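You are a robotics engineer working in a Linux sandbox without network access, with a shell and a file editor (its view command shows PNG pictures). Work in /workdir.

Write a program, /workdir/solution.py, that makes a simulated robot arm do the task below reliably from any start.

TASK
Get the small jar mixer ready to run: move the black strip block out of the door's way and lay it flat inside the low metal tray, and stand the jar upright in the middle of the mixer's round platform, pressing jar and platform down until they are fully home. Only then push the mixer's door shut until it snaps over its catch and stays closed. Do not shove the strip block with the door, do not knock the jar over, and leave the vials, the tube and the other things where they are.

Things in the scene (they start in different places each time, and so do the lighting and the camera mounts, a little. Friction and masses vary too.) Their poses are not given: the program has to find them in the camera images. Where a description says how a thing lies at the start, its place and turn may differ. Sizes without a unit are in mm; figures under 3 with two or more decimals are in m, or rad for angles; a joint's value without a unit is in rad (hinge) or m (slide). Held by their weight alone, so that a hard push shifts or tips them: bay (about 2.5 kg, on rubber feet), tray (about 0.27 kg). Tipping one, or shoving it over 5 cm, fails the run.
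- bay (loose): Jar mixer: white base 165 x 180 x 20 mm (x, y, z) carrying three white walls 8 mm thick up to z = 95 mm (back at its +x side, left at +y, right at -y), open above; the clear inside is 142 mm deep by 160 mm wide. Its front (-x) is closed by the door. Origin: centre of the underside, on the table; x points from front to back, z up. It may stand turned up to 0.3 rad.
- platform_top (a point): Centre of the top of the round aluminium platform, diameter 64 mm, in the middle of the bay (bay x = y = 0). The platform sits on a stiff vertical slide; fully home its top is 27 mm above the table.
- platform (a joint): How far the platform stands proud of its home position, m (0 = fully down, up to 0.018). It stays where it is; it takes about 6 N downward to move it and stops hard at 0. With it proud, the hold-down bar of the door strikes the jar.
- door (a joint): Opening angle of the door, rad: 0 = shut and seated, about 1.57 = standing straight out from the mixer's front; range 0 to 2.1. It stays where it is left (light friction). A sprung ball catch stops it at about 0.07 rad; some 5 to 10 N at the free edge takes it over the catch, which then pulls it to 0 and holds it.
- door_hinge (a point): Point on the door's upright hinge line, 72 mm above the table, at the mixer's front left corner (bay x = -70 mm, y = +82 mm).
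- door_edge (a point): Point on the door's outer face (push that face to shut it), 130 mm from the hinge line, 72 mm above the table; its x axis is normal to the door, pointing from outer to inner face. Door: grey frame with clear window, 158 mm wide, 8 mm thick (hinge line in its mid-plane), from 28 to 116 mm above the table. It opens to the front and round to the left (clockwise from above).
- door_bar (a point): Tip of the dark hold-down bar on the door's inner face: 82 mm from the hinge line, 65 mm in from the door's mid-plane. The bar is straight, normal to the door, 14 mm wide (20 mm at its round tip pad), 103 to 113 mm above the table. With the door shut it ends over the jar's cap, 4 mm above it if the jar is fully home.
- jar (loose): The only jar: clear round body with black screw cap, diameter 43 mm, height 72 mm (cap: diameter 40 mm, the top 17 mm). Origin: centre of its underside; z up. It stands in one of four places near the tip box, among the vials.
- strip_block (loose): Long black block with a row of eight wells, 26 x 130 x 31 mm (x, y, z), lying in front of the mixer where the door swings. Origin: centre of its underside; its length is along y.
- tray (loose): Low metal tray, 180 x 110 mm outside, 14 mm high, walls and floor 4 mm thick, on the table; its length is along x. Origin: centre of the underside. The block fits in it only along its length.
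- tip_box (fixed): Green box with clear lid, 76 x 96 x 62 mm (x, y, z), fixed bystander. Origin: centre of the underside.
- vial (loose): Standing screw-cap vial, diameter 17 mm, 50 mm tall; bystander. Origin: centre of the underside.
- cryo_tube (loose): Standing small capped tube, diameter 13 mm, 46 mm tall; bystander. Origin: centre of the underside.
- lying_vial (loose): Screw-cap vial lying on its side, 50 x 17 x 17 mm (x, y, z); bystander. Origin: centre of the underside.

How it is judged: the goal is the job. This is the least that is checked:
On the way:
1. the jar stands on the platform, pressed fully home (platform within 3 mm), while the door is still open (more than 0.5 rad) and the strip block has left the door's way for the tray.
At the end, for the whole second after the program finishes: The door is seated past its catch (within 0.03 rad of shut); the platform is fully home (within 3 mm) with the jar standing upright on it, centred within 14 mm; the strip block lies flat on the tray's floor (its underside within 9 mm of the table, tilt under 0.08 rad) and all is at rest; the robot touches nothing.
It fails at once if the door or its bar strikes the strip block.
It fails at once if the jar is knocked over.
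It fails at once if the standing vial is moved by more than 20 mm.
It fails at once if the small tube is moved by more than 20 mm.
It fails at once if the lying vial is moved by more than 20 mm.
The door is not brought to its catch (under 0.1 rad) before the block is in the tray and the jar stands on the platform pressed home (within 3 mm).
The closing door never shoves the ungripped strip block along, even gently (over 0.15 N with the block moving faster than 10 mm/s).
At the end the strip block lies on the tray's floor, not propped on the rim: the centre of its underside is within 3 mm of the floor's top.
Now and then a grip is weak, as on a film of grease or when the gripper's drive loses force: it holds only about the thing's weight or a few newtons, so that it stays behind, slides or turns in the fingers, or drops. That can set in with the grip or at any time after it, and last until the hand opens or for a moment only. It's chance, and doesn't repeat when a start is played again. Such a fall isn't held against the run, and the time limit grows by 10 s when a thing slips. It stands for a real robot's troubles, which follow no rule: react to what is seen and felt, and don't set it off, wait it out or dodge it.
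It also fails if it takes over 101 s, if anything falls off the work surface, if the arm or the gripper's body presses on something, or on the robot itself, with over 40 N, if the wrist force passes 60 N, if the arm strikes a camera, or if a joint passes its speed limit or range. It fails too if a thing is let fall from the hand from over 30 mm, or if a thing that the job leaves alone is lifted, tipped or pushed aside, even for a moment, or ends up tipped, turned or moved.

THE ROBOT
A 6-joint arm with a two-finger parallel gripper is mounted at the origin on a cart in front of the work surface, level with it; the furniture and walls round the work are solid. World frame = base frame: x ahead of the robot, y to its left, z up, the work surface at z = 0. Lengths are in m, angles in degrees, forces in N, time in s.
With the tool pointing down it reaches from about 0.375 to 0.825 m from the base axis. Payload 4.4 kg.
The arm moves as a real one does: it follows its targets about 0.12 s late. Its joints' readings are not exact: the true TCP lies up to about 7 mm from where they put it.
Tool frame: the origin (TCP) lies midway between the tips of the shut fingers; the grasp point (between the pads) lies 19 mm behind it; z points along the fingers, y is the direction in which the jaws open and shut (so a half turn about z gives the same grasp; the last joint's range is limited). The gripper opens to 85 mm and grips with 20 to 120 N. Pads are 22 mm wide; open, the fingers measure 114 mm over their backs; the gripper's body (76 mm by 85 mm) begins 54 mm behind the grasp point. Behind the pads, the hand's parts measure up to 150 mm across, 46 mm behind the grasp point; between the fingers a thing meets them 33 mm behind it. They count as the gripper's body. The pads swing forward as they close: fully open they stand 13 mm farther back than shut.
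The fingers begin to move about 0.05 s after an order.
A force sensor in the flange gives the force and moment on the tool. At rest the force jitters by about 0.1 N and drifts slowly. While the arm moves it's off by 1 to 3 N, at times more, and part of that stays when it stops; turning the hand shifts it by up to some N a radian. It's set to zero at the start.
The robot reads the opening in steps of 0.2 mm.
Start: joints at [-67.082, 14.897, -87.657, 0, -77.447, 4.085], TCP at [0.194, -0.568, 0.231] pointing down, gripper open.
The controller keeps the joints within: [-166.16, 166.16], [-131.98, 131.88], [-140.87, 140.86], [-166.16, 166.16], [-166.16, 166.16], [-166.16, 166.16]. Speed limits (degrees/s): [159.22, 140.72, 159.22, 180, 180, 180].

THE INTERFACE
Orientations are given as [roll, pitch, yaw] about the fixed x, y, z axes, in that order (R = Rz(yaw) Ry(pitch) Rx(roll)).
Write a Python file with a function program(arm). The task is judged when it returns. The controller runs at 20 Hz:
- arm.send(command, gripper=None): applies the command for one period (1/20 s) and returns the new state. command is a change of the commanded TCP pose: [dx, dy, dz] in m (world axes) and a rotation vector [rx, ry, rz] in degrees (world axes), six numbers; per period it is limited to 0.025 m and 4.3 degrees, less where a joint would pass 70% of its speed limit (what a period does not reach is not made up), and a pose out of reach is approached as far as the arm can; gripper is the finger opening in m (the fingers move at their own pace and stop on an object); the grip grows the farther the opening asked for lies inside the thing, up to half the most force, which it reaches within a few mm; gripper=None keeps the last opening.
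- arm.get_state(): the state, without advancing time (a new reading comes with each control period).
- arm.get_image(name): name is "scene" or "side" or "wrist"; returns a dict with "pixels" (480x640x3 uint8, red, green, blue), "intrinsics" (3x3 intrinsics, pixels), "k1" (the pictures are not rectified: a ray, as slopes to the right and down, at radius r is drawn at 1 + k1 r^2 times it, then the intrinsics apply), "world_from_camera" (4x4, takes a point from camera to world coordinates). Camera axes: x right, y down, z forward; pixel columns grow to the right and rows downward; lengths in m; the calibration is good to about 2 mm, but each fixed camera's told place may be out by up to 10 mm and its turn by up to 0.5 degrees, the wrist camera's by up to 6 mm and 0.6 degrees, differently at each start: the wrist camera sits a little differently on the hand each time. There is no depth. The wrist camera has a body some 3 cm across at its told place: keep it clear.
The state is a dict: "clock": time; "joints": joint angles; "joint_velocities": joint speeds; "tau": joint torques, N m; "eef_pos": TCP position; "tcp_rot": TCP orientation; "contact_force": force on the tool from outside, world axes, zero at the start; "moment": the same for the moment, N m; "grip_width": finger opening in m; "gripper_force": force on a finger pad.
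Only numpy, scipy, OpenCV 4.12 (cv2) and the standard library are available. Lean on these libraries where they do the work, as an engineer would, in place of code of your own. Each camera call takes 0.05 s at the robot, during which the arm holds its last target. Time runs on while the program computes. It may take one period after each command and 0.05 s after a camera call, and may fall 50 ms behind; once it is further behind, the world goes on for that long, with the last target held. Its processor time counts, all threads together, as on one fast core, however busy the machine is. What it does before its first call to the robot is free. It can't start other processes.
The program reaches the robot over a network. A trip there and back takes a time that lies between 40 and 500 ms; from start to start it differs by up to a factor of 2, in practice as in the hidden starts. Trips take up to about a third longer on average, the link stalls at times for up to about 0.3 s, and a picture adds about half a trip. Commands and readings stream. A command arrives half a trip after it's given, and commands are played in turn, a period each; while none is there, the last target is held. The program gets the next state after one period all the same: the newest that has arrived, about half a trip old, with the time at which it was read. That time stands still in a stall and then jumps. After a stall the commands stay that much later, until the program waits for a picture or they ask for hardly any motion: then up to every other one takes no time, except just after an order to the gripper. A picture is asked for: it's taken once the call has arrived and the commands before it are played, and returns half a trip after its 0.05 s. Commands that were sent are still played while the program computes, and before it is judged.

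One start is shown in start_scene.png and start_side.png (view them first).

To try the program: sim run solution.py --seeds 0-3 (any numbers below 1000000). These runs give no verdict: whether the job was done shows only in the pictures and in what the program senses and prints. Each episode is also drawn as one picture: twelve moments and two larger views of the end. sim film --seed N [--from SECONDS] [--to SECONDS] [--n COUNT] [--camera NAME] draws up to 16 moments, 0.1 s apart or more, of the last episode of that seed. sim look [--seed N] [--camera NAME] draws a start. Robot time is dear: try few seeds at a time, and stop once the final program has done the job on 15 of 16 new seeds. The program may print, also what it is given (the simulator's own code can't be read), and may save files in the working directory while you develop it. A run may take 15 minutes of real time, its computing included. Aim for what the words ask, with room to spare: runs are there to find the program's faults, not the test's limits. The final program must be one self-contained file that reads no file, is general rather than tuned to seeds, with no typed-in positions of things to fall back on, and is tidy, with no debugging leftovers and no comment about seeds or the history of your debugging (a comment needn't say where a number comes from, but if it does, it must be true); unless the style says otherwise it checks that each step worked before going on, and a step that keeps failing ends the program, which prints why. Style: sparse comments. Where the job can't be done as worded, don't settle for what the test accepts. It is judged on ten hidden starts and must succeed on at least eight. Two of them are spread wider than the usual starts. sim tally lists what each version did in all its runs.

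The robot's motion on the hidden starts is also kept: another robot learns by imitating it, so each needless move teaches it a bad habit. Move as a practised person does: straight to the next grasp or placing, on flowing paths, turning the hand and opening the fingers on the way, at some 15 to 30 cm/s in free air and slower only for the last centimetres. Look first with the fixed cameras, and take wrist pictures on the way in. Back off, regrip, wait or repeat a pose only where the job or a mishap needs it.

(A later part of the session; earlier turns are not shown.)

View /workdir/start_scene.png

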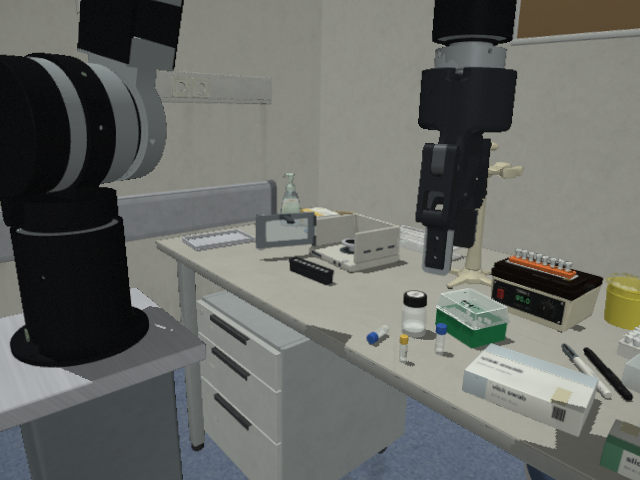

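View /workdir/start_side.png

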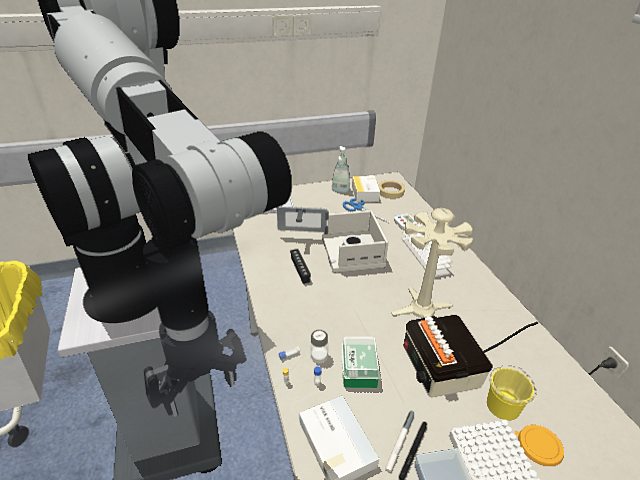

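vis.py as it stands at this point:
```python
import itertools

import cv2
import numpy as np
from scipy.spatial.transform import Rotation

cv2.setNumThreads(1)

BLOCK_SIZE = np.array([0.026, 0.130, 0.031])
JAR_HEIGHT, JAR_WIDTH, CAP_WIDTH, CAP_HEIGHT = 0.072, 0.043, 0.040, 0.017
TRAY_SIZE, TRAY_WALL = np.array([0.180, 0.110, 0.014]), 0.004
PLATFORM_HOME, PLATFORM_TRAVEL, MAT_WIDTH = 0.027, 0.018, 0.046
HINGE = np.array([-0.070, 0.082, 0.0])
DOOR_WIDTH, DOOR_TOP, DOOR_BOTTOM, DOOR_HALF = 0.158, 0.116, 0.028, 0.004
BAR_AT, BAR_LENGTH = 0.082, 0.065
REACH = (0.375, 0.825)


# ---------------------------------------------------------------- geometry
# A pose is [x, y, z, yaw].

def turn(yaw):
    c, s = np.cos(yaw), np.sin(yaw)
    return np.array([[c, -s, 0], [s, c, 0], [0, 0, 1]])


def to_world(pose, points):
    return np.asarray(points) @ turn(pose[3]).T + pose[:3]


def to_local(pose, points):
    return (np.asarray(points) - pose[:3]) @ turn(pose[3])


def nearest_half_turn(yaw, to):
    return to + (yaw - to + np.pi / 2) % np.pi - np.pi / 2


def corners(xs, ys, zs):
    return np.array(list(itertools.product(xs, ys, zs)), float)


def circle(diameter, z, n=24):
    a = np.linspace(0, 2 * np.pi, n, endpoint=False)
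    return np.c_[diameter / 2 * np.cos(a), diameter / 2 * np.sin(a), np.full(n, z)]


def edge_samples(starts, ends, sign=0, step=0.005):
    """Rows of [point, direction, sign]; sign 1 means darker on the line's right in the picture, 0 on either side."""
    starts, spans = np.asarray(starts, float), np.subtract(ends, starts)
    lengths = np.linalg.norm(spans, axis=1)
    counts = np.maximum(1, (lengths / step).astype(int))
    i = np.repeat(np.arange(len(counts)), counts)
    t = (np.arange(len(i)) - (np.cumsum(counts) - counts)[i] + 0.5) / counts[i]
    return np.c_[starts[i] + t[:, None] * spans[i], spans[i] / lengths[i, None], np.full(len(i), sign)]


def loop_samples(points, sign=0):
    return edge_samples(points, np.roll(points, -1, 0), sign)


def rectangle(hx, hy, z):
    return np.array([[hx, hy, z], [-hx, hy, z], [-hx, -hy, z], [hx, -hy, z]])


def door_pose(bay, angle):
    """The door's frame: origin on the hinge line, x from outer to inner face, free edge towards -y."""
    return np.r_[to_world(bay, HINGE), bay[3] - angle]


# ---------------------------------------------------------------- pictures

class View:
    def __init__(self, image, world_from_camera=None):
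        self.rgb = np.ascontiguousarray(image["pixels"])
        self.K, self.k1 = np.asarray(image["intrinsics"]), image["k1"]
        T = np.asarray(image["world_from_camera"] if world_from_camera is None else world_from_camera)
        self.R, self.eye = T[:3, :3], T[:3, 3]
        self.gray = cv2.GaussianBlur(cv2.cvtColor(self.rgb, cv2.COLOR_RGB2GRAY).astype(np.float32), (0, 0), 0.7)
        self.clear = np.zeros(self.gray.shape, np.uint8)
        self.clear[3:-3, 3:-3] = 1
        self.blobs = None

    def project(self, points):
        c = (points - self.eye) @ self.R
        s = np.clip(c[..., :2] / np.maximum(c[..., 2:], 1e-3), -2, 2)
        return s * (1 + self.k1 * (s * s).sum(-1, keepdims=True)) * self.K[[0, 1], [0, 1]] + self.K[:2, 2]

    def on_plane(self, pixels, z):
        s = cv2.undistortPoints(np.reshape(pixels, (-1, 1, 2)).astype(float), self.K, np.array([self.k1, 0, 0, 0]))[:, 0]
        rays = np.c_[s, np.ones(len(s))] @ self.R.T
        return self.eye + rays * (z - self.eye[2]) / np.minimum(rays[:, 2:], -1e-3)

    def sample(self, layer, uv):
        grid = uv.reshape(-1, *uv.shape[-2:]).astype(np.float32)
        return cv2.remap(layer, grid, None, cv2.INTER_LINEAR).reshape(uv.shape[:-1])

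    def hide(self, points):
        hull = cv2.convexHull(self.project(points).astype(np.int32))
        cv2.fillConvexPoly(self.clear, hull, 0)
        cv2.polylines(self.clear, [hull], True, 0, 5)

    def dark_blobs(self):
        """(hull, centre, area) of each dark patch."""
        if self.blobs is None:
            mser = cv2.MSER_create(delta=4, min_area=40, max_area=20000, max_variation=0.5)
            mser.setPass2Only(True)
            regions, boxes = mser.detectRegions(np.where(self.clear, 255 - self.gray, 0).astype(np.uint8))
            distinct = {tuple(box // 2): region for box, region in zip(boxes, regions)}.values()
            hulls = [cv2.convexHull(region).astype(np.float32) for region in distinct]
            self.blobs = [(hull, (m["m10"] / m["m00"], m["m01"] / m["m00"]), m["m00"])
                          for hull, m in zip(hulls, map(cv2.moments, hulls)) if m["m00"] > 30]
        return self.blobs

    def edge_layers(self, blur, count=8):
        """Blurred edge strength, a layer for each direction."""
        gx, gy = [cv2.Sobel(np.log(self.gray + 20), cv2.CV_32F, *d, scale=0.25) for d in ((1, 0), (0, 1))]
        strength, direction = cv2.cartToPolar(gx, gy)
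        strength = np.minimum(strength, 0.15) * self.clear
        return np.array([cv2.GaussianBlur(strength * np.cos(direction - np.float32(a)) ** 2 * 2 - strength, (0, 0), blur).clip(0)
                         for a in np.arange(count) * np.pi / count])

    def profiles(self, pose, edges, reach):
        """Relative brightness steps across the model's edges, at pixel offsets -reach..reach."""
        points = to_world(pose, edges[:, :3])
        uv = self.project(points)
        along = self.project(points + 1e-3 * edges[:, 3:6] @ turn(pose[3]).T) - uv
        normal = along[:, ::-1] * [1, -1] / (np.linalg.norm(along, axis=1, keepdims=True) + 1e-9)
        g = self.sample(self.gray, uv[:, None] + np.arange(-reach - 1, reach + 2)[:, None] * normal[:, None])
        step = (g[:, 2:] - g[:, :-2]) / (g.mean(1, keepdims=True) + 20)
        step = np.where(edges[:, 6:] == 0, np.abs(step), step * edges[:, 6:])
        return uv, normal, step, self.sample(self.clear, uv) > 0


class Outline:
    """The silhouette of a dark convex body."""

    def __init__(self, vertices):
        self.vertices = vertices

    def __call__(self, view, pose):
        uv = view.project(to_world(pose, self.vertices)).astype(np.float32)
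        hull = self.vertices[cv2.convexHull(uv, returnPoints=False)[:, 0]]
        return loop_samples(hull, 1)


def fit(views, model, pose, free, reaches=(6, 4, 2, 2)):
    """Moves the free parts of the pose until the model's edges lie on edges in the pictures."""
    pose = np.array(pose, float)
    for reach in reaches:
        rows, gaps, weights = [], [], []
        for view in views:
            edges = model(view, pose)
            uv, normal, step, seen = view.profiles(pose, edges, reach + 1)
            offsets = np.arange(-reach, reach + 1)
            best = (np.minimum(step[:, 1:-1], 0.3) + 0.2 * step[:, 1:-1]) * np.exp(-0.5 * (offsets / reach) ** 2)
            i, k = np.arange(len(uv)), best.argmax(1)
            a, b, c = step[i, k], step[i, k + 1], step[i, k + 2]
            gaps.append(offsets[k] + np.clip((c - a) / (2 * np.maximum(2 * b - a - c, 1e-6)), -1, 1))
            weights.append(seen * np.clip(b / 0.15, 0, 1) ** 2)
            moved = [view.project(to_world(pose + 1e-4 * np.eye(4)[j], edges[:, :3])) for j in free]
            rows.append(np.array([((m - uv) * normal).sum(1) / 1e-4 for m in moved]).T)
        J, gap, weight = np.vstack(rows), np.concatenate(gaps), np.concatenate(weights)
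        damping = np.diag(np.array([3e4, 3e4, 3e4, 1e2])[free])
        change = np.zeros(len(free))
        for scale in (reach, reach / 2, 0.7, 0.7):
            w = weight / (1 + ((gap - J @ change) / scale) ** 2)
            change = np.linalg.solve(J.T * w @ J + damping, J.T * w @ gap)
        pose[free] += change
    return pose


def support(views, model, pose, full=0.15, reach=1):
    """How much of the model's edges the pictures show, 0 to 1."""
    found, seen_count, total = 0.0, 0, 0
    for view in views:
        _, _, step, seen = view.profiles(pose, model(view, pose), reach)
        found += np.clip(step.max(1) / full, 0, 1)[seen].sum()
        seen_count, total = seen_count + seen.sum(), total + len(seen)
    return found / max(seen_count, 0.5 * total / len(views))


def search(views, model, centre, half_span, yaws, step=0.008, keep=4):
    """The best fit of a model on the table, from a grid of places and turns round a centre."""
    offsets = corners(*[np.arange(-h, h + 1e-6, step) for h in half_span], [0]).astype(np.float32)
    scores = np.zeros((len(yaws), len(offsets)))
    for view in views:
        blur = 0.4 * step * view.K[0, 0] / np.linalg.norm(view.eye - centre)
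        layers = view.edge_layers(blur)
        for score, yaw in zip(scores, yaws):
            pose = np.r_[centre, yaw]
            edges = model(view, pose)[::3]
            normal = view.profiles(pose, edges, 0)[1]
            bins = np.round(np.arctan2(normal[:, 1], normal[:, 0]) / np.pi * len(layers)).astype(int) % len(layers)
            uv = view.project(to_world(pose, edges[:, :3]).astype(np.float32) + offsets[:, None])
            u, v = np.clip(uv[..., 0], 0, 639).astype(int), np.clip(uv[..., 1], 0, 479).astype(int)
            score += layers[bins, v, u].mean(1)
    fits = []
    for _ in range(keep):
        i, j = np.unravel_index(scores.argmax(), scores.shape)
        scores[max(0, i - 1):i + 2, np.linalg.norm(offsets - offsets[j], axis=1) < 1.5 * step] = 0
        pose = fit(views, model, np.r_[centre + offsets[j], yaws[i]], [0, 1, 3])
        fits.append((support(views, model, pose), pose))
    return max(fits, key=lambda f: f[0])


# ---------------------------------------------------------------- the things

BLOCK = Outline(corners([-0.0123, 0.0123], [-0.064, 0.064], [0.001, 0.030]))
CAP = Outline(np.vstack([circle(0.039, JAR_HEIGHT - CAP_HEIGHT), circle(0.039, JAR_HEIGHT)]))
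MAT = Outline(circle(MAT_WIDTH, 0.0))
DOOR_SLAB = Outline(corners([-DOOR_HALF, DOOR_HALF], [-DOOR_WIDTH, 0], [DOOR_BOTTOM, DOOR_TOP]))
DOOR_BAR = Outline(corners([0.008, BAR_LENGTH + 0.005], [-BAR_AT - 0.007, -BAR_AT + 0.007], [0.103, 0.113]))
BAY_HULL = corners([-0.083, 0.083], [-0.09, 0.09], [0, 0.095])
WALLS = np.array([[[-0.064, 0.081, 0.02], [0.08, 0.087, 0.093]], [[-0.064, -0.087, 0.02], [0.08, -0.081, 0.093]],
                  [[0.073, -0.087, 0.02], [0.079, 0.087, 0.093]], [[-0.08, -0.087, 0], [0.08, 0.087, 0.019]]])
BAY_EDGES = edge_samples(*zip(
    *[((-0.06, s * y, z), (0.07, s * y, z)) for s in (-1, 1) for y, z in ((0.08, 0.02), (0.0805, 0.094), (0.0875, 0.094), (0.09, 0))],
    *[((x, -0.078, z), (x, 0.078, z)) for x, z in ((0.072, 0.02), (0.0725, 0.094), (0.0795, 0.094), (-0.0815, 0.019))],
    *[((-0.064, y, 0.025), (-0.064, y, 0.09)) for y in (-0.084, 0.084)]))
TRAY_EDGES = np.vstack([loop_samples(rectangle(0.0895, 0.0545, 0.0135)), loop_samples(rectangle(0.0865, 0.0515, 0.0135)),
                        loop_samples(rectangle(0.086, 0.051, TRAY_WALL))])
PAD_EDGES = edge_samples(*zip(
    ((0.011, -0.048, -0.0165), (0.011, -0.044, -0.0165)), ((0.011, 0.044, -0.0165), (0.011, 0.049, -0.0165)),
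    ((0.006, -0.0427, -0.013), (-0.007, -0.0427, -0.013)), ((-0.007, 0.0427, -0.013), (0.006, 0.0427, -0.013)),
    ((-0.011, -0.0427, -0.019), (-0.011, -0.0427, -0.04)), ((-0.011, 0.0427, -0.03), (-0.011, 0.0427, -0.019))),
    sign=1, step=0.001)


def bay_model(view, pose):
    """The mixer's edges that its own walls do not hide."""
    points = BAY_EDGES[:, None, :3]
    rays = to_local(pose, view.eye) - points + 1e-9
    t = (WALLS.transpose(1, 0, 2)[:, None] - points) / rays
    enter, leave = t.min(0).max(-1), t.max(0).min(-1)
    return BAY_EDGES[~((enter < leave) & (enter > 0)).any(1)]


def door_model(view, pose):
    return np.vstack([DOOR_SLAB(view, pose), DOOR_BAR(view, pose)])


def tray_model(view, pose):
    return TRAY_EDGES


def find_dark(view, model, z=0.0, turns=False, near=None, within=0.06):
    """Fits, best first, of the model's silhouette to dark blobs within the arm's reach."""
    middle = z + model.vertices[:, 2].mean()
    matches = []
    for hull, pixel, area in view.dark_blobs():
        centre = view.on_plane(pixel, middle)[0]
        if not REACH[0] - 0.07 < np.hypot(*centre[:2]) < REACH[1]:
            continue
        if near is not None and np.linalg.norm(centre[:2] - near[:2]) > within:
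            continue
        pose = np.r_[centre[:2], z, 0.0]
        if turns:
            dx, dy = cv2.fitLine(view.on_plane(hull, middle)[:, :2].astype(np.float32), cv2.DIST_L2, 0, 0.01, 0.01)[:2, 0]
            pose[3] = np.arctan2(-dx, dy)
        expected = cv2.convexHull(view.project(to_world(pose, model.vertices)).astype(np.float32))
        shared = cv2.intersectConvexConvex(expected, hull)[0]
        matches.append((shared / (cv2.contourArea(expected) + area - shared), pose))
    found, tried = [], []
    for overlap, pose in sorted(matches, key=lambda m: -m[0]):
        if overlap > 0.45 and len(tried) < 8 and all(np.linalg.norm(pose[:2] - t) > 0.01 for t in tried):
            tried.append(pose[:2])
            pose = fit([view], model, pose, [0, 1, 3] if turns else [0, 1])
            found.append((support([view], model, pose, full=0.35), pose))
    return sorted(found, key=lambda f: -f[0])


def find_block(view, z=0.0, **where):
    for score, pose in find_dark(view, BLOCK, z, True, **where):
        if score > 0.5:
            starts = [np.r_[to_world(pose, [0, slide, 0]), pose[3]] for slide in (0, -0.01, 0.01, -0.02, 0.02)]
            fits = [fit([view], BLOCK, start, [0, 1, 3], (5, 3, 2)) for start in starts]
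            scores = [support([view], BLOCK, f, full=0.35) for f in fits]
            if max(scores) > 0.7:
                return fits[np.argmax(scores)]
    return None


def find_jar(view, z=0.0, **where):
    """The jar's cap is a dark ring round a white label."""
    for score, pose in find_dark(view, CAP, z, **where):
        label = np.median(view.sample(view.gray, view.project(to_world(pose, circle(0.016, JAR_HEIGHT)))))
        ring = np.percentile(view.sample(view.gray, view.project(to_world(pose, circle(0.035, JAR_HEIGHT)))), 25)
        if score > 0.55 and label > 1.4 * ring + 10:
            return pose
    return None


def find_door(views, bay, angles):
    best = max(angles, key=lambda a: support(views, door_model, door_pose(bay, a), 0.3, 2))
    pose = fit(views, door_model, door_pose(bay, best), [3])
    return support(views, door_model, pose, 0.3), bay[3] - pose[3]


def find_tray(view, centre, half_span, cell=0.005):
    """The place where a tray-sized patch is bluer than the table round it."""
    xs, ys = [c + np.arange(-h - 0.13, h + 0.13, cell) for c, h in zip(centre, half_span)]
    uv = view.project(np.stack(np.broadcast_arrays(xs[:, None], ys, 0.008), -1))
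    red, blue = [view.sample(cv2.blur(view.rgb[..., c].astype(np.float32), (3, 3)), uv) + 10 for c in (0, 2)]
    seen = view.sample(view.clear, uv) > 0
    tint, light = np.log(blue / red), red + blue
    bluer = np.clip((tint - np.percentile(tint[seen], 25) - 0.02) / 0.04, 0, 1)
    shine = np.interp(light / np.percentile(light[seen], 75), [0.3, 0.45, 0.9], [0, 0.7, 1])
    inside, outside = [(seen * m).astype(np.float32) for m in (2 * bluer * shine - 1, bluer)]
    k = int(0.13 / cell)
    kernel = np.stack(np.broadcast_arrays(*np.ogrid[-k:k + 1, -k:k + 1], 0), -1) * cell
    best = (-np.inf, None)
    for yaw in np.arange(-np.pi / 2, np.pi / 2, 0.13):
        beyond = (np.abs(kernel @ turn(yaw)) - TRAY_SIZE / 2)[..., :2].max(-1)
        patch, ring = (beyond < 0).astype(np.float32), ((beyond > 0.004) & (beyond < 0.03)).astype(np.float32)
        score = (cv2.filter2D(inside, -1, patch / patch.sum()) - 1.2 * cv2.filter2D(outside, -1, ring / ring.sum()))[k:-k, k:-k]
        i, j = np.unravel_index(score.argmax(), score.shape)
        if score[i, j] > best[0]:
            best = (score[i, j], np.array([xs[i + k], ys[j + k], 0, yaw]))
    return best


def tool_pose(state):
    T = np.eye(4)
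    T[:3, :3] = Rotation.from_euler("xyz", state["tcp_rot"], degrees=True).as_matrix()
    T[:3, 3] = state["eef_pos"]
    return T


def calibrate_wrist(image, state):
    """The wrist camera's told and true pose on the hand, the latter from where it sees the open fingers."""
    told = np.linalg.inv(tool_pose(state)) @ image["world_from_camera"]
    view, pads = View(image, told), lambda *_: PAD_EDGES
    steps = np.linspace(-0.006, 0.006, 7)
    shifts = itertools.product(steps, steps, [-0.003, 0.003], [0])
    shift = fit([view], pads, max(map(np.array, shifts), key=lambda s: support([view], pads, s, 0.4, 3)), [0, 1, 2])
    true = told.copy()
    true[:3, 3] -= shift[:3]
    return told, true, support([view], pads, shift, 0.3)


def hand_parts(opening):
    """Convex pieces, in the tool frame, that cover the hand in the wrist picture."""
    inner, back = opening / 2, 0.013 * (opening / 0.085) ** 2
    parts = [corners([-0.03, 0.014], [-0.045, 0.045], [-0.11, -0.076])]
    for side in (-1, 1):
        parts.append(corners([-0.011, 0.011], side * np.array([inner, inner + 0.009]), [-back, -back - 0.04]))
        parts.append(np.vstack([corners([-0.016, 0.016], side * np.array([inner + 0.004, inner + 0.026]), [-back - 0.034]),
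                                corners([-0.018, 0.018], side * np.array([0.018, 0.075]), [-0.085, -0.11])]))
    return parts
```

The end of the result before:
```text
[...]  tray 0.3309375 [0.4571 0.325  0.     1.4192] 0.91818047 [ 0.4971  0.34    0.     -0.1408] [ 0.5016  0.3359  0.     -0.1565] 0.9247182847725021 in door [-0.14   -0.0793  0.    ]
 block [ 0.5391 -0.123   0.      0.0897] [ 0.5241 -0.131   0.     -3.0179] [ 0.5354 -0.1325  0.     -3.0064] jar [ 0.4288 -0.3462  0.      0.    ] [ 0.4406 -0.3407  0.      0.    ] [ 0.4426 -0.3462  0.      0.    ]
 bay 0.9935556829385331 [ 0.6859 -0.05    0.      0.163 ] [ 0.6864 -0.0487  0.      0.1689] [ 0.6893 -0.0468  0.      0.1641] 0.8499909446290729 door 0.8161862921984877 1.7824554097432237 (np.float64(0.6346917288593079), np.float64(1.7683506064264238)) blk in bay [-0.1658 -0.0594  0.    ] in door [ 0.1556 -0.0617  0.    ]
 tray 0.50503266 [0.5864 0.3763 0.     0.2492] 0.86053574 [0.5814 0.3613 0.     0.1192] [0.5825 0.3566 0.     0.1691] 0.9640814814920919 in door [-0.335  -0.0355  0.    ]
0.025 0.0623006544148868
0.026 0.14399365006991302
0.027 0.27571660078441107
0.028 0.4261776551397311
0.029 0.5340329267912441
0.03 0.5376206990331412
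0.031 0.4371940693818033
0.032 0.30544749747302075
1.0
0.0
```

```bash
cd /workdir; sed -i 's/BAR_LENGTH + 0.005\]/BAR_LENGTH]/' vis.py; cat > ctl.py <<'E'


# ---------------------------------------------------------------- the arm

class Failure(Exception):
    pass


class Hand:
    """Streams smooth moves of the downward-pointing hand."""

    def __init__(self, arm):
        self.arm = arm
        self.state = arm.get_state()
        self.pose = np.r_[self.state["eef_pos"], np.radians(self.state["tcp_rot"][2])]
        self.opening = OPEN
        self.held_width = None
        self.told, self.true, seen = calibrate_wrist(arm.get_image("wrist"), self.state)
        if seen < 0.6:
            raise Failure("the wrist camera does not see the fingers")

    @property
    def force(self):
        return np.array(self.state["contact_force"])

    def step(self, pose=None):
        change = np.zeros(4) if pose is None else pose - self.pose
        self.state = self.arm.send(np.r_[change[:3], 0, 0, np.degrees(change[3])], gripper=self.opening)
        self.pose = self.pose + change

    def wait(self, seconds):
        for _ in range(round(seconds / PERIOD)):
            self.step()

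    def path(self, legs, blend=0.4):
        """Poses, a period apart, along legs (pose, speed), with corners and ends rounded off."""
        poses, times = [self.pose], [0.0]
        for pose, speed in legs:
            change = pose - poses[-1]
            times.append(times[-1] + max(np.linalg.norm(change[:3]) / speed, abs(change[3]) / TURN_SPEED, 1e-3))
            poses.append(pose)
        window = np.hanning(round(blend / PERIOD) + 3)[1:-1]
        t = np.arange(-blend + PERIOD, times[-1] + blend + PERIOD, PERIOD)
        return np.array([np.convolve(np.interp(t, times, p), window / window.sum(), "valid") for p in np.transpose(poses)]).T

    def follow(self, poses, until=None):
        """Returns False if the move was cut short, by a lost load or by the given condition."""
        for i, pose in enumerate(poses):
            self.step(pose)
            if until and until():
                return False
            if self.lost_load():
                self.brake(pose - poses[max(i - 1, 0)])
                return False
        return True

    def brake(self, change):
        for share in (0.8, 0.55, 0.3, 0.1):
            self.step(self.pose + share * change)

    def move(self, *legs, blend=0.4):
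        """A move through free air; unexpected resistance ends the program."""
        rest = self.force

        def blocked():
            if np.linalg.norm(self.force - rest) > 22:
                self.follow(self.path([(self.pose + [0, 0, 0.03, 0], 0.15)], 0.1))
                raise Failure("the hand ran into something")

        return self.follow(self.path(legs, blend), blocked)

    def lost_load(self):
        return self.held_width is not None and self.state["grip_width"] < self.held_width - 0.007

    def grip(self, width):
        """Closes on a thing of this width and tells whether it is held."""
        self.opening = width - 0.014
        widths = []
        for _ in range(36):
            self.step()
            widths.append(self.state["grip_width"])
            if len(widths) > 3 and np.ptp(widths[-3:]) < 0.0005 and self.state["gripper_force"] > 25:
                break
        if abs(widths[-1] - width) < 0.007:
            self.held_width = widths[-1]
        return self.held_width is not None

    def release(self, opening):
        self.opening, held, self.held_width = opening, self.held_width, None
        for _ in range(24):
            self.step()
            if held is None or self.state["grip_width"] > held + 0.003:
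                break

    def look(self, load=None):
        """A wrist picture with the hand, and a load given in the tool frame, masked out."""
        image = self.arm.get_image("wrist")
        self.state = self.arm.get_state()
        tool = image["world_from_camera"] @ np.linalg.inv(self.told)
        view = View(image, tool @ self.true)
        view.tcp = tool[:3, 3]
        for part in hand_parts(self.state["grip_width"]) + ([] if load is None else [load]):
            view.hide(part @ tool[:3, :3].T + tool[:3, 3])
        return view


def at(place, z, yaw):
    return np.array([place[0], place[1], z, yaw])


def distance_to_segment(points, a, b):
    points, a, span = points[..., :2], a[:2], (b - a)[:2]
    t = np.clip((points - a) @ span / (span @ span), 0, 1)
    return np.linalg.norm(points - a - t[..., None] * span, axis=-1)


# ---------------------------------------------------------------- the job

class Job:
    def __init__(self, arm):
        self.arm = arm
        self.hand = Hand(arm)
        self.bay = self.door = self.tray = None
        self.scene, self.side = View(arm.get_image("scene")), View(arm.get_image("side"))
        self.block = first(find_block(view) for view in (self.side, self.scene))
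        self.jar = find_jar(self.side)
        if self.block is None or self.jar is None:
            raise Failure("the fixed cameras do not show both the strip block and the jar")

    def run(self):
        self.repeat(self.move_block, "lay the strip block in the tray")
        self.repeat(self.seat_jar, "stand the jar on the platform and press it home")
        self.repeat(self.shut_door, "shut the door")

    def repeat(self, attempt, aim, tries=4):
        for _ in range(tries):
            trouble = attempt()
            if trouble is None:
                return
            print(f"Trying to {aim}: {trouble}")
        raise Failure(f"could not {aim}")

    def travel(self, target, clear):
        """Rises to a clear height if need be, and goes across to the target."""
        here = self.hand.pose
        rise = [(at(here, clear, here[3]), FAST)] if here[2] < clear - 0.005 else []
        return self.hand.move(*rise, (target, FAST))

    def survey(self, view):
        """Aligns the fixed cameras on the block, then finds the mixer, its door and roughly the tray."""
        for fixed in (self.side, self.scene):
            seen = find_block(fixed, near=self.block)
            if seen is not None:
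                fixed.eye = fixed.eye + self.block[:3] - seen[:3]
        self.jar = first([find_jar(self.side, near=self.jar), self.jar])
        score, bay = search([self.side], bay_model, self.block[:3] + [0.16, 0.04, 0], (0.07, 0.12), np.arange(-0.56, 0.57, 0.08))
        if score < 0.75:
            raise Failure("the mixer was not found behind the block")
        self.bay = fit([self.side, view], bay_model, bay, [0, 1, 3])
        score, self.door = find_door([self.scene, self.side, view], self.bay, np.arange(0.5, 2.15, 0.04))
        if score < 0.35:
            raise Failure("the open door was not found")
        self.scene.hide(to_world(self.block, BLOCK.vertices))
        self.hide_mixer(self.scene)
        self.tray = find_tray(self.scene, self.bay[:3] + [-0.1, 0.36, 0], (0.18, 0.22))[1]

    def hide_mixer(self, view):
        view.hide(to_world(self.bay, BAY_HULL))
        view.hide(to_world(door_pose(self.bay, self.door), DOOR_SLAB.vertices))

    def door_gap(self, points):
        """Distance, seen from above, from each point to the door, its bar or the mixer's body."""
        hinge, edge, root, tip = to_world(door_pose(self.bay, self.door), [
            [0, 0, 0], [0, -DOOR_WIDTH, 0], [0, -BAR_AT, 0], [BAR_LENGTH - 0.01, -BAR_AT, 0]])
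        body = (np.abs(to_local(self.bay, points)) - BAY_HULL[-1])[..., :2].max(-1)
        return np.minimum.reduce([distance_to_segment(points, hinge, edge) - DOOR_HALF,
                                  distance_to_segment(points, root, tip) - 0.01, body])

    # ------------------------------------------------------------ block

    def move_block(self):
        hand = self.hand
        yaw = nearest_half_turn(self.block[3] + np.pi / 2, -np.pi / 2 if self.bay is None else np.clip(hand.pose[3], -1.2, -0.6))
        hand.opening = OPEN
        self.travel(at(self.block, 0.19, yaw), 0.16)
        view = hand.look()
        block = find_block(view, self.block[2], near=self.block, within=0.3)
        if block is None:
            self.block = first([find_block(View(self.arm.get_image(name))) for name in ("side", "scene")] + [self.block])
            return "the wrist camera does not see the block"
        self.block = block
        if self.bay is None:
            self.survey(view)

        yaw = nearest_half_turn(block[3] + np.pi / 2, yaw)
        hand.opening = BLOCK_OPENING
        grasp = at(block, block[2] + BLOCK_GRASP, yaw)
        hand.move((grasp + [0, 0, 0.1, 0], FAST), (grasp + [0, 0, 0.025, 0], FAST), (grasp, SLOW))
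        if not hand.grip(BLOCK_SIZE[0]):
            hand.release(BLOCK_OPENING)
            return "the fingers did not close on the block"
        lift = self.lift_clear_of_bar(grasp)
        hover = at(self.tray, CARRY_HEIGHT + 0.015, -0.2)
        if not hand.move((lift, 0.2), (at(lift, CARRY_HEIGHT, yaw), FAST), (hover, FAST)):
            return self.after_dropping_block()

        place = self.choose_place(self.locate_tray())
        if not hand.move((at(place, CARRY_HEIGHT - 0.01, place[3]), FAST), (place + [0, 0, 0.02, 0], FAST), (place + [0, 0, 0.005, 0], SLOW)):
            return self.after_dropping_block()
        self.touch_down(place[2] - 0.003)
        hand.release(BLOCK_OPENING - 0.008)
        hand.move((at(place, 0.15, place[3]), FAST))
        self.block = at(place, TRAY_WALL, place[3] - np.pi / 2)
        return None if self.block_in_tray(hand.look()) else "the block does not lie flat in the tray"

    def lift_clear_of_bar(self, grasp):
        """The pose just under the door's bar, moved aside if the block would rise too near it."""
        shifts = corners(*[np.arange(-0.03, 0.031, 0.005)] * 2, [0])
        gaps = self.door_gap(to_world(grasp, BLOCK_FOOTPRINT) + shifts[:, None]).min(1)
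        shift = shifts[np.argmax(np.minimum(gaps, 0.025) - 0.3 * np.linalg.norm(shifts, axis=1))]
        return grasp + [*shift[:2], 0.055, 0]

    def after_dropping_block(self):
        self.hand.release(OPEN)
        self.block = at(self.hand.pose, 0, self.hand.pose[3] - np.pi / 2)
        seen = first(find_block(View(self.arm.get_image(name)), near=self.block, within=0.35) for name in ("side", "scene"))
        self.block = first([seen, self.block])
        return "the block slipped from the fingers"

    def locate_tray(self):
        hand = self.hand
        for _ in range(3):
            view = hand.look(corners([-0.07, 0.07], [-0.014, 0.014], [-0.022, 0.018]))
            score, door = find_door([view], self.bay, self.door + np.arange(-0.09, 0.1, 0.03))
            if score > 0.5:
                self.door = door
            self.hide_mixer(view)
            rough = find_tray(view, hand.pose[:3], (0.13, 0.2))[1]
            score, tray = search([view], tray_model, rough[:3], (0.012, 0.012), rough[3] + np.arange(-0.16, 0.17, 0.08), 0.006)
            if score > 0.7:
                self.tray = tray
                return tray
            hand.move((at((rough + hand.pose) / 2, hand.pose[2] + 0.05, hand.pose[3]), FAST))
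        raise Failure("the tray was not found")

    def choose_place(self, tray):
        """The hand pose, nearest the tray's middle, at which hand and block come down clear of the door."""
        best = (-np.inf, None, None)
        offsets = corners(np.arange(-0.012, 0.013, 0.004), np.arange(-0.03, 0.031, 0.005), [0])
        for twist in np.arange(-0.4, 0.41, 0.1):
            block, fingers = [shape @ turn(twist).T + offsets[:, None] for shape in (BLOCK_FOOTPRINT, HAND_FOOTPRINT)]
            rim = (TRAY_SIZE / 2 - TRAY_WALL - np.abs(block))[..., :2].min((1, 2))
            gap = self.door_gap(to_world(tray, np.concatenate([block, fingers], 1))).min(1)
            worth = np.minimum(gap, 0.025) + np.minimum(gap, 0.01) - 0.1 * np.linalg.norm(offsets, axis=1) - 0.01 * abs(twist)
            i = np.argmax(np.where(rim > 0.008, worth, -np.inf))
            if rim[i] > 0.008 and worth[i] > best[0]:
                yaw = nearest_half_turn(tray[3] + twist, self.hand.pose[3])
                best = (worth[i], gap[i], at(to_world(tray, offsets[i]), TRAY_WALL + BLOCK_GRASP, yaw))
        print("DBG place", best, to_local(tray,best[2][:3]))
        if best[1] < 0.002:
            raise Failure("the door leaves the hand no room over the tray")
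        return best[2]

    def touch_down(self, lowest):
        hand = self.hand
        rest = hand.force[2]
        hand.follow(hand.path([(at(hand.pose, lowest, hand.pose[3]), 0.015)], 0.1), lambda: hand.force[2] - rest > 4)

    def block_in_tray(self, view):
        block = find_block(view, TRAY_WALL, near=self.block, within=0.15)
        if block is None:
            return False
        self.block = block
        inside = np.abs(to_local(self.tray, to_world(block, BLOCK.vertices)))[:, :2] < TRAY_SIZE[:2] / 2 - TRAY_WALL
        print("DBG block", to_local(self.tray, block[:3]), block[3]-self.tray[3], support([view],BLOCK,block,.35), fit([view],BLOCK,block,[0,1,2,3]))
        return inside.all()

    # ------------------------------------------------------------ jar

    def seat_jar(self):
        hand = self.hand
        hand.opening = JAR_OPENING
        self.travel(at(self.jar, 0.16, self.bay[3]), 0.15)
        view = hand.look()
        jar = find_jar(view, self.jar[2], near=self.jar, within=0.15)
        if jar is None:
            self.jar = first([find_jar(View(self.arm.get_image("side"))), self.jar])
            return "the wrist camera does not see the jar standing"
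        self.jar = jar
        grasp = at(jar, jar[2] + JAR_GRASP, self.choose_jar_yaw(view))
        hand.move((grasp + [0, 0, 0.05, 0], FAST), (grasp + [0, 0, 0.02, 0], 0.15), (grasp, SLOW))
        if not hand.grip(JAR_WIDTH):
            hand.release(JAR_OPENING)
            return "the fingers did not close on the jar"
        height = JAR_GRASP + 0.125
        hover = at(to_world(self.bay, [-0.035, -0.015, 0]), height, self.bay[3])
        if not hand.move((grasp + [0, 0, 0.07, 0], 0.2), (at(grasp + 0.15 * (hover - grasp), height, grasp[3]), FAST), (hover, FAST)):
            hand.release(JAR_OPENING)
            return "the jar slipped from the fingers"

        view = hand.look(np.vstack([circle(0.046, z) for z in (-0.028, JAR_GRASP + 0.005)]))
        mat = self.locate_platform(view)
        over = at(self.bay, mat + JAR_GRASP + 0.008, self.bay[3])
        hand.move((over + [0, 0, 0.05, 0], FAST), (over + [0, 0, 0.015, 0], FAST), (over, SLOW))
        if not self.press_home():
            return "the platform did not go home"
        hand.release(JAR_OPENING)
        hand.move((at(self.bay, 0.125, self.bay[3]), FAST), (at(to_world(self.bay, [-0.02, 0.02, 0]), 0.16, self.bay[3]), FAST))
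        view = hand.look()
        jar = find_jar(view, PLATFORM_HOME, near=self.bay)
        print("DBG jar", to_local(self.bay, jar[:3]), fit([view], CAP, jar, [0,1,2]))
        return None

    def choose_jar_yaw(self, view):
        """The turn of the hand, near its present one, that keeps the fingers away from the coloured bystanders."""
        hue, saturation, value = cv2.split(cv2.cvtColor(cv2.blur(view.rgb, (3, 3)), cv2.COLOR_RGB2HSV)[::3, ::3].copy())
        coloured = (saturation > 110) & (value > 30) & (view.clear[::3, ::3] > 0)
        things = np.vstack([view.on_plane(np.vstack([3 * np.argwhere(coloured)[:, ::-1], [0, 0]]), z) for z in (0.03, 0.05)])

        def worth(twist):
            local = np.abs(to_local(at(self.jar, 0, self.hand.pose[3] + twist), things))[:, :2]
            gap = np.linalg.norm(np.maximum(local - [0.012, JAR_OPENING / 2 + 0.014], 0), axis=1).min()
            return min(gap, 0.018) - 0.005 * abs(twist)

        return self.hand.pose[3] + max(np.arange(-0.8, 0.81, 0.1), key=worth)

    def locate_platform(self, view):
        """Places the mixer exactly by the dark mat on its platform; returns the platform's height."""
        found = find_dark(view, MAT, PLATFORM_HOME + PLATFORM_TRAVEL / 2, near=self.bay, within=0.04)
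        if not found or found[0][0] < 0.7:
            raise Failure("the platform was not found")
        mat = fit([view], MAT, found[0][1], [0, 1, 2], (2, 2, 2))
        bay = fit([view], bay_model, at(mat, 0, self.bay[3]), [3])
        bay = fit([view], bay_model, bay, [0, 1, 3], (2, 2))
        print("DBG bay", self.bay, mat, bay, support([view], bay_model, bay))
        self.bay = bay
        return np.clip(mat[2], PLATFORM_HOME, PLATFORM_HOME + PLATFORM_TRAVEL)

    def press_home(self):
        hand = self.hand
        hand.wait(0.3)
        rest = hand.force[2]
        hand.follow(hand.path([(at(hand.pose, PLATFORM_HOME + JAR_GRASP - 0.01, hand.pose[3]), 0.006)], 0.1), lambda: hand.force[2] - rest > 14)
        hand.wait(0.8)
        return True

    # ------------------------------------------------------------ door

    def push_pose(self, angle):
        return at(to_world(door_pose(self.bay, angle), [-DOOR_HALF - 0.011, -PUSH_RADIUS, 0]), PUSH_HEIGHT, self.bay[3])

    def shut_door(self):
        hand = self.hand
        hand.opening = 0.0
        start = self.push_pose(self.door + 0.2)
        arc = [(self.push_pose(a), 0.16) for a in np.linspace(self.door, 0.16, 16)]
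        hand.move((start + [0, 0, 0.05, 0], FAST), (start, 0.15), *arc, (self.push_pose(0.1), SLOW))
        hand.wait(0.3)
        rest = hand.force
        hand.follow(hand.path([(self.push_pose(-0.02), 0.008)], 0.1), lambda: np.linalg.norm(hand.force - rest) > 18)
        hand.wait(0.5)
        back = self.push_pose(0.15)
        hand.move((back + [0, 0, 0.01, 0], 0.1), (back + [0, 0, 0.06, 0], FAST))
        view = hand.look()
        bay = fit([view], bay_model, self.bay, [0, 1, 3], (3, 2, 2))
        print("DBG door", bay - self.bay, find_door([view], bay, np.arange(0, 0.3, 0.02)))


def first(candidates):
    return next((c for c in candidates if c is not None), None)


def program(arm):
    try:
        Job(arm).run()
    except Failure as failure:
        print(f"Stopped: {failure}")
E
python3 - <<'E'
s=open('vis.py').read()
s=s.replace("REACH = (0.375, 0.825)\n","""REACH = (0.375, 0.825)

PERIOD = 0.05
FAST, SLOW, TURN_SPEED = 0.28, 0.07, 1.25
OPEN, BLOCK_OPENING, JAR_OPENING = 0.085, 0.052, 0.064
BLOCK_GRASP, JAR_GRASP = 0.012, 0.045  # TCP height above the thing's underside
CARRY_HEIGHT = 0.16
PUSH_RADIUS, PUSH_HEIGHT = 0.125, 0.092
""")
s=s.replace("def bay_model","""BLOCK_FOOTPRINT = np.vstack([rectangle(0.065, 0.013, 0), loop_samples(rectangle(0.065, 0.013, 0))[::2, :3]])
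HAND_FOOTPRINT = np.vstack([rectangle(0.038, 0.043, 0), rectangle(0.02, 0.068, 0),
                            *[loop_samples(rectangle(*half, 0))[::2, :3] for half in ((0.038, 0.043), (0.02, 0.068))]])


def bay_model""").replace("step=0.001)\n\n\nBLOCK_F","step=0.001)\nBLOCK_F")
open('vis.py','w').write(s)
E
cat > devtail.py <<'E'

import pickle as _p
np.set_printoptions(precision=4,suppress=True,linewidth=200)
_program=program
class _Log:
    def __init__(s,arm): s.arm=arm;s.ims=[];s.log=[];s.cmd=np.zeros(6)
    def get_state(s): return s.arm.get_state()
    def get_image(s,n):
        t=s.arm.get_state()['clock'];im=s.arm.get_image(n);s.ims.append(dict(im,name=n,state=s.arm.get_state(),t0=t));return im
    def send(s,c,gripper=None):
        st=s.arm.send(c,gripper=gripper);s.cmd=s.cmd+c;s.log.append((st,s.cmd,gripper));return st
def program(arm):
    L=_Log(arm);s0=arm.get_state()
    try: _program(L)
    finally:
        tag='%d'%abs(L.ims[1]['world_from_camera'][0,3]*1e6)
        print('tag',tag);_p.dump((L.ims,L.log,s0),open('data/r%s.pkl'%tag,'wb'))
E
cat > run.sh <<'E'
cat vis.py ctl.py devtail.py > dev.py; sim run dev.py --seeds $1 > out.txt; cat out.txt | grep -v "^ *tag\|printed:"
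python3 - <<'F'
import re,os
for m in re.finditer(r'seed (\d+): .*?tag (\d+)',open('out.txt').read(),re.S): os.replace(f'data/r{m[2]}.pkl',f'data/run{m[1]}.pkl')
F
E
bash run.sh 5
```

```text
seed 5: ran (8.08 s, 0.38 s of it while the program computed)
  peaks (forces smoothed over 0.04 s; joint_speed as a share of its limit): {'wrist_N': 40.75, 'joint_speed': 0.23}
    Stopped: the hand ran into something
seed 5 drawn, picture: /workdir/pics/film_12_5.png
1 run
```

```bash
cd /workdir; cat > lg.py <<'E'
import pickle,sys,numpy as np
np.set_printoptions(precision=1,suppress=True,linewidth=200,floatmode='fixed')
ims,log,s0=pickle.load(open(f'data/run{sys.argv[1]}.pkl','rb'))
a,b=map(float,sys.argv[2:4]);k=int(sys.argv[4]) if len(sys.argv)>4 else 1
print([(i['name'],i['t0'],i['state']['clock']) for i in ims])
for st,c,g in [l for l in log if a<=l[0]['clock']<=b][::k]:
    print('%.2f'%st['clock'],(s0['eef_pos']+c[:3])*1e3,st['eef_pos']*1e3,'yaw %.0f'%st['tcp_rot'][2],st['contact_force'],'g %.1f %.1f %.1f'%(g*1e3,st['grip_width']*1e3,st['gripper_force']))
E
python3 lg.py 5 3.5 9
```

View /workdir/pics/film_12_5.png

```text
[('wrist', 0.0, 0.1167), ('scene', 0.1167, 0.525), ('side', 0.525, 0.75), ('wrist', 3.3333, 3.6333)]
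4.01 [478.2 -70.6 189.7] [478.0 -70.8 191.1] yaw -81 [ 0.6 -0.7  0.2] g 52.0 85.0 0.0
4.07 [478.2 -70.7 188.5] [478.2 -70.8 191.3] yaw -81 [ 0.4 -0.5  0.5] g 52.0 85.0 0.0
4.12 [478.4 -70.9 185.4] [478.3 -70.8 191.3] yaw -81 [ 0.4 -0.5  0.3] g 52.0 85.0 0.0
4.17 [478.7 -71.2 179.9] [478.4 -70.8 191.4] yaw -81 [ 0.3 -0.6  0.1] g 52.0 82.7 0.0
4.22 [479.2 -71.7 171.5] [478.5 -70.8 191.4] yaw -81 [ 0.4 -0.6  0.1] g 52.0 75.1 0.0
4.26 [479.8 -72.4 160.6] [478.7 -70.8 191.3] yaw -81 [0.5 0.2 0.4] g 52.0 70.5 0.0
4.32 [480.5 -73.1 147.9] [479.9 -70.9 190.7] yaw -81 [ 0.0 -0.4  0.5] g 52.0 62.3 0.0
4.37 [481.1 -73.9 134.2] [482.0 -71.0 189.5] yaw -81 [ 1.2 -0.3  1.1] g 52.0 54.8 0.0
4.42 [481.7 -74.5 120.2] [485.7 -71.3 186.3] yaw -81 [ 1.9 -0.1  2.3] g 52.0 52.1 0.0
4.47 [482.1 -74.9 106.2] [487.8 -71.4 180.0] yaw -81 [1.3 1.3 0.9] g 52.0 52.0 0.0
4.52 [482.3 -75.2  92.3] [487.8 -71.7 172.9] yaw -81 [-0.2  0.4  1.3] g 52.0 52.0 0.0
4.56 [482.5 -75.3  78.5] [487.7 -72.1 164.3] yaw -80 [0.2 0.2 1.1] g 52.0 52.0 0.0
4.62 [482.5 -75.4  65.5] [488.2 -73.0 148.1] yaw -80 [2.6 1.0 0.9] g 52.0 52.0 0.0
4.67 [482.5 -75.4  53.9] [488.4 -73.6 134.4] yaw -80 [ 1.6  0.2 -0.6] g 52.0 52.0 0.0
4.72 [482.5 -75.4  44.2] [488.3 -74.2 119.9] yaw -80 [ 0.9 -0.1  1.1] g 52.0 52.0 0.0
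4.78 [482.5 -75.4  36.6] [488.1 -74.6 105.1] yaw -80 [-1.4 -0.3  0.4] g 52.0 52.0 0.0
4.83 [482.5 -75.4  30.9] [487.7 -74.8  90.4] yaw -80 [-0.8  0.6 -2.0] g 52.0 52.0 0.0
4.88 [482.5 -75.4  26.5] [487.2 -74.9  76.2] yaw -80 [-1.7  1.1 -0.3] g 52.0 52.0 0.0
4.92 [482.5 -75.4  22.9] [486.3 -74.9  62.9] yaw -80 [ 0.4  0.9 -2.0] g 52.0 52.0 0.0
4.97 [482.5 -75.4  19.7] [485.3 -74.8  51.1] yaw -80 [-1.0  0.7 -1.9] g 52.0 52.0 0.0
5.03 [482.5 -75.4  16.9] [484.3 -74.8  41.2] yaw -80 [ 0.5  1.4 -1.1] g 52.0 52.0 0.0
5.08 [482.5 -75.4  14.7] [483.6 -74.7  33.3] yaw -80 [ 0.3  1.9 -0.8] g 52.0 52.0 0.0
5.12 [482.5 -75.4  13.3] [483.2 -74.7  27.5] yaw -80 [ 1.7  0.4 -0.1] g 52.0 52.0 0.0
5.17 [482.5 -75.4  12.4] [483.1 -74.7  23.5] yaw -80 [ 1.2 -0.3  0.4] g 52.0 52.0 0.0
5.22 [482.5 -75.4  12.1] [483.5 -74.9  20.8] yaw -80 [ 0.7 -0.4  0.7] g 52.0 52.0 0.0
5.28 [482.5 -75.4  12.0] [484.0 -75.2  19.1] yaw -80 [ 1.0 -0.3  0.0] g 52.0 52.0 0.0
5.32 [482.5 -75.4  12.0] [484.4 -75.4  18.1] yaw -80 [ 1.2 -0.2 -0.1] g 52.0 52.0 0.0
5.37 [482.5 -75.4  12.0] [484.7 -75.6  17.0] yaw -80 [ 1.0 -0.3 -0.0] g 12.0 52.0 0.0
5.41 [482.5 -75.4  12.0] [484.8 -75.7  16.3] yaw -80 [ 1.3  0.2 -0.2] g 12.0 52.0 0.0
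5.47 [482.5 -75.4  12.0] [484.5 -75.8  15.3] yaw -80 [ 1.1 -0.7 -0.7] g 12.0 52.0 0.0
5.50 [482.5 -75.4  12.0] [484.4 -75.8  15.0] yaw -80 [ 1.1 -0.7 -0.1] g 12.0 52.0 0.0
5.58 [482.5 -75.4  12.0] [484.0 -75.8  14.3] yaw -80 [ 1.5 -0.7 -0.3] g 12.0 47.4 0.0
5.62 [482.5 -75.4  12.0] [483.8 -75.7  13.9] yaw -80 [ 1.0 -0.8 -0.4] g 12.0 39.9 0.0
5.67 [482.5 -75.4  12.0] [483.6 -75.7  13.6] yaw -80 [ 1.0 -1.1 -0.6] g 12.0 32.5 0.0
5.72 [482.5 -75.4  12.0] [483.4 -75.7  13.4] yaw -80 [ 2.4 -0.8 -0.1] g 12.0 26.2 0.0
5.78 [482.5 -75.4  12.0] [483.6 -75.8  13.6] yaw -80 [ 1.6  1.6 40.8] g 12.0 24.6 59.5
5.82 [482.5 -75.4  12.0] [483.6 -75.8  13.6] yaw -80 [ 1.3  1.3 41.2] g 12.0 24.6 59.5
5.87 [482.5 -75.4  12.0] [483.6 -75.8  13.6] yaw -80 [ 1.5  1.6 41.1] g 12.0 24.6 59.5
5.92 [482.5 -75.4  12.2] [483.6 -75.8  13.6] yaw -80 [ 1.5  1.5 41.0] g 12.0 24.6 59.5
5.97 [482.5 -75.4  13.1] [483.6 -75.8  13.6] yaw -80 [ 1.6  1.5 40.9] g 12.0 24.6 59.5
6.03 [482.5 -75.4  15.3] [483.6 -75.8  13.6] yaw -80 [ 1.3  1.7 41.0] g 12.0 24.6 59.5
6.08 [482.5 -75.4  19.3] [483.6 -75.8  13.6] yaw -80 [ 1.5  1.5 41.0] g 12.0 24.6 59.5
6.12 [482.5 -75.4  25.3] [483.6 -75.8  13.6] yaw -80 [ 1.5  1.5 41.1] g 12.0 24.6 59.5
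6.17 [482.5 -75.4  33.1] [483.6 -75.8  13.6] yaw -80 [ 1.4  1.5 40.9] g 12.0 24.6 59.5
6.22 [482.5 -75.4  42.4] [483.6 -75.8  13.6] yaw -80 [ 1.5  1.5 41.1] g 12.0 24.6 59.5
6.26 [482.5 -75.4  52.9] [483.6 -75.8  13.6] yaw -80 [ 1.9  1.0 34.3] g 12.0 24.6 58.8
6.33 [482.5 -75.4  64.1] [482.8 -75.7  14.4] yaw -80 [ 1.1 -0.3 -0.5] g 12.0 24.6 59.0
6.36 [482.5 -75.4  66.0] [481.1 -75.6  15.7] yaw -80 [ 2.1 -0.4 -2.1] g 12.0 24.6 59.0
6.42 [482.5 -75.4  71.6] [477.0 -75.3  21.2] yaw -80 [ 1.1  0.1 -3.3] g 12.0 24.6 59.0
6.47 [482.5 -75.4  79.1] [475.2 -75.2  26.7] yaw -80 [ 1.2 -1.1 -2.9] g 12.0 24.6 59.0
6.53 [482.5 -75.4  86.6] [473.4 -75.0  36.9] yaw -80 [ 1.3 -1.2 -3.5] g 12.0 24.6 59.0
6.58 [482.5 -75.4  92.2] [474.0 -75.1  47.2] yaw -80 [ 0.9 -1.2 -1.3] g 12.0 24.6 59.0
6.61 [482.5 -75.4  94.1] [475.7 -75.2  54.0] yaw -80 [ 0.7  0.5 -2.2] g 12.0 24.6 59.0
```

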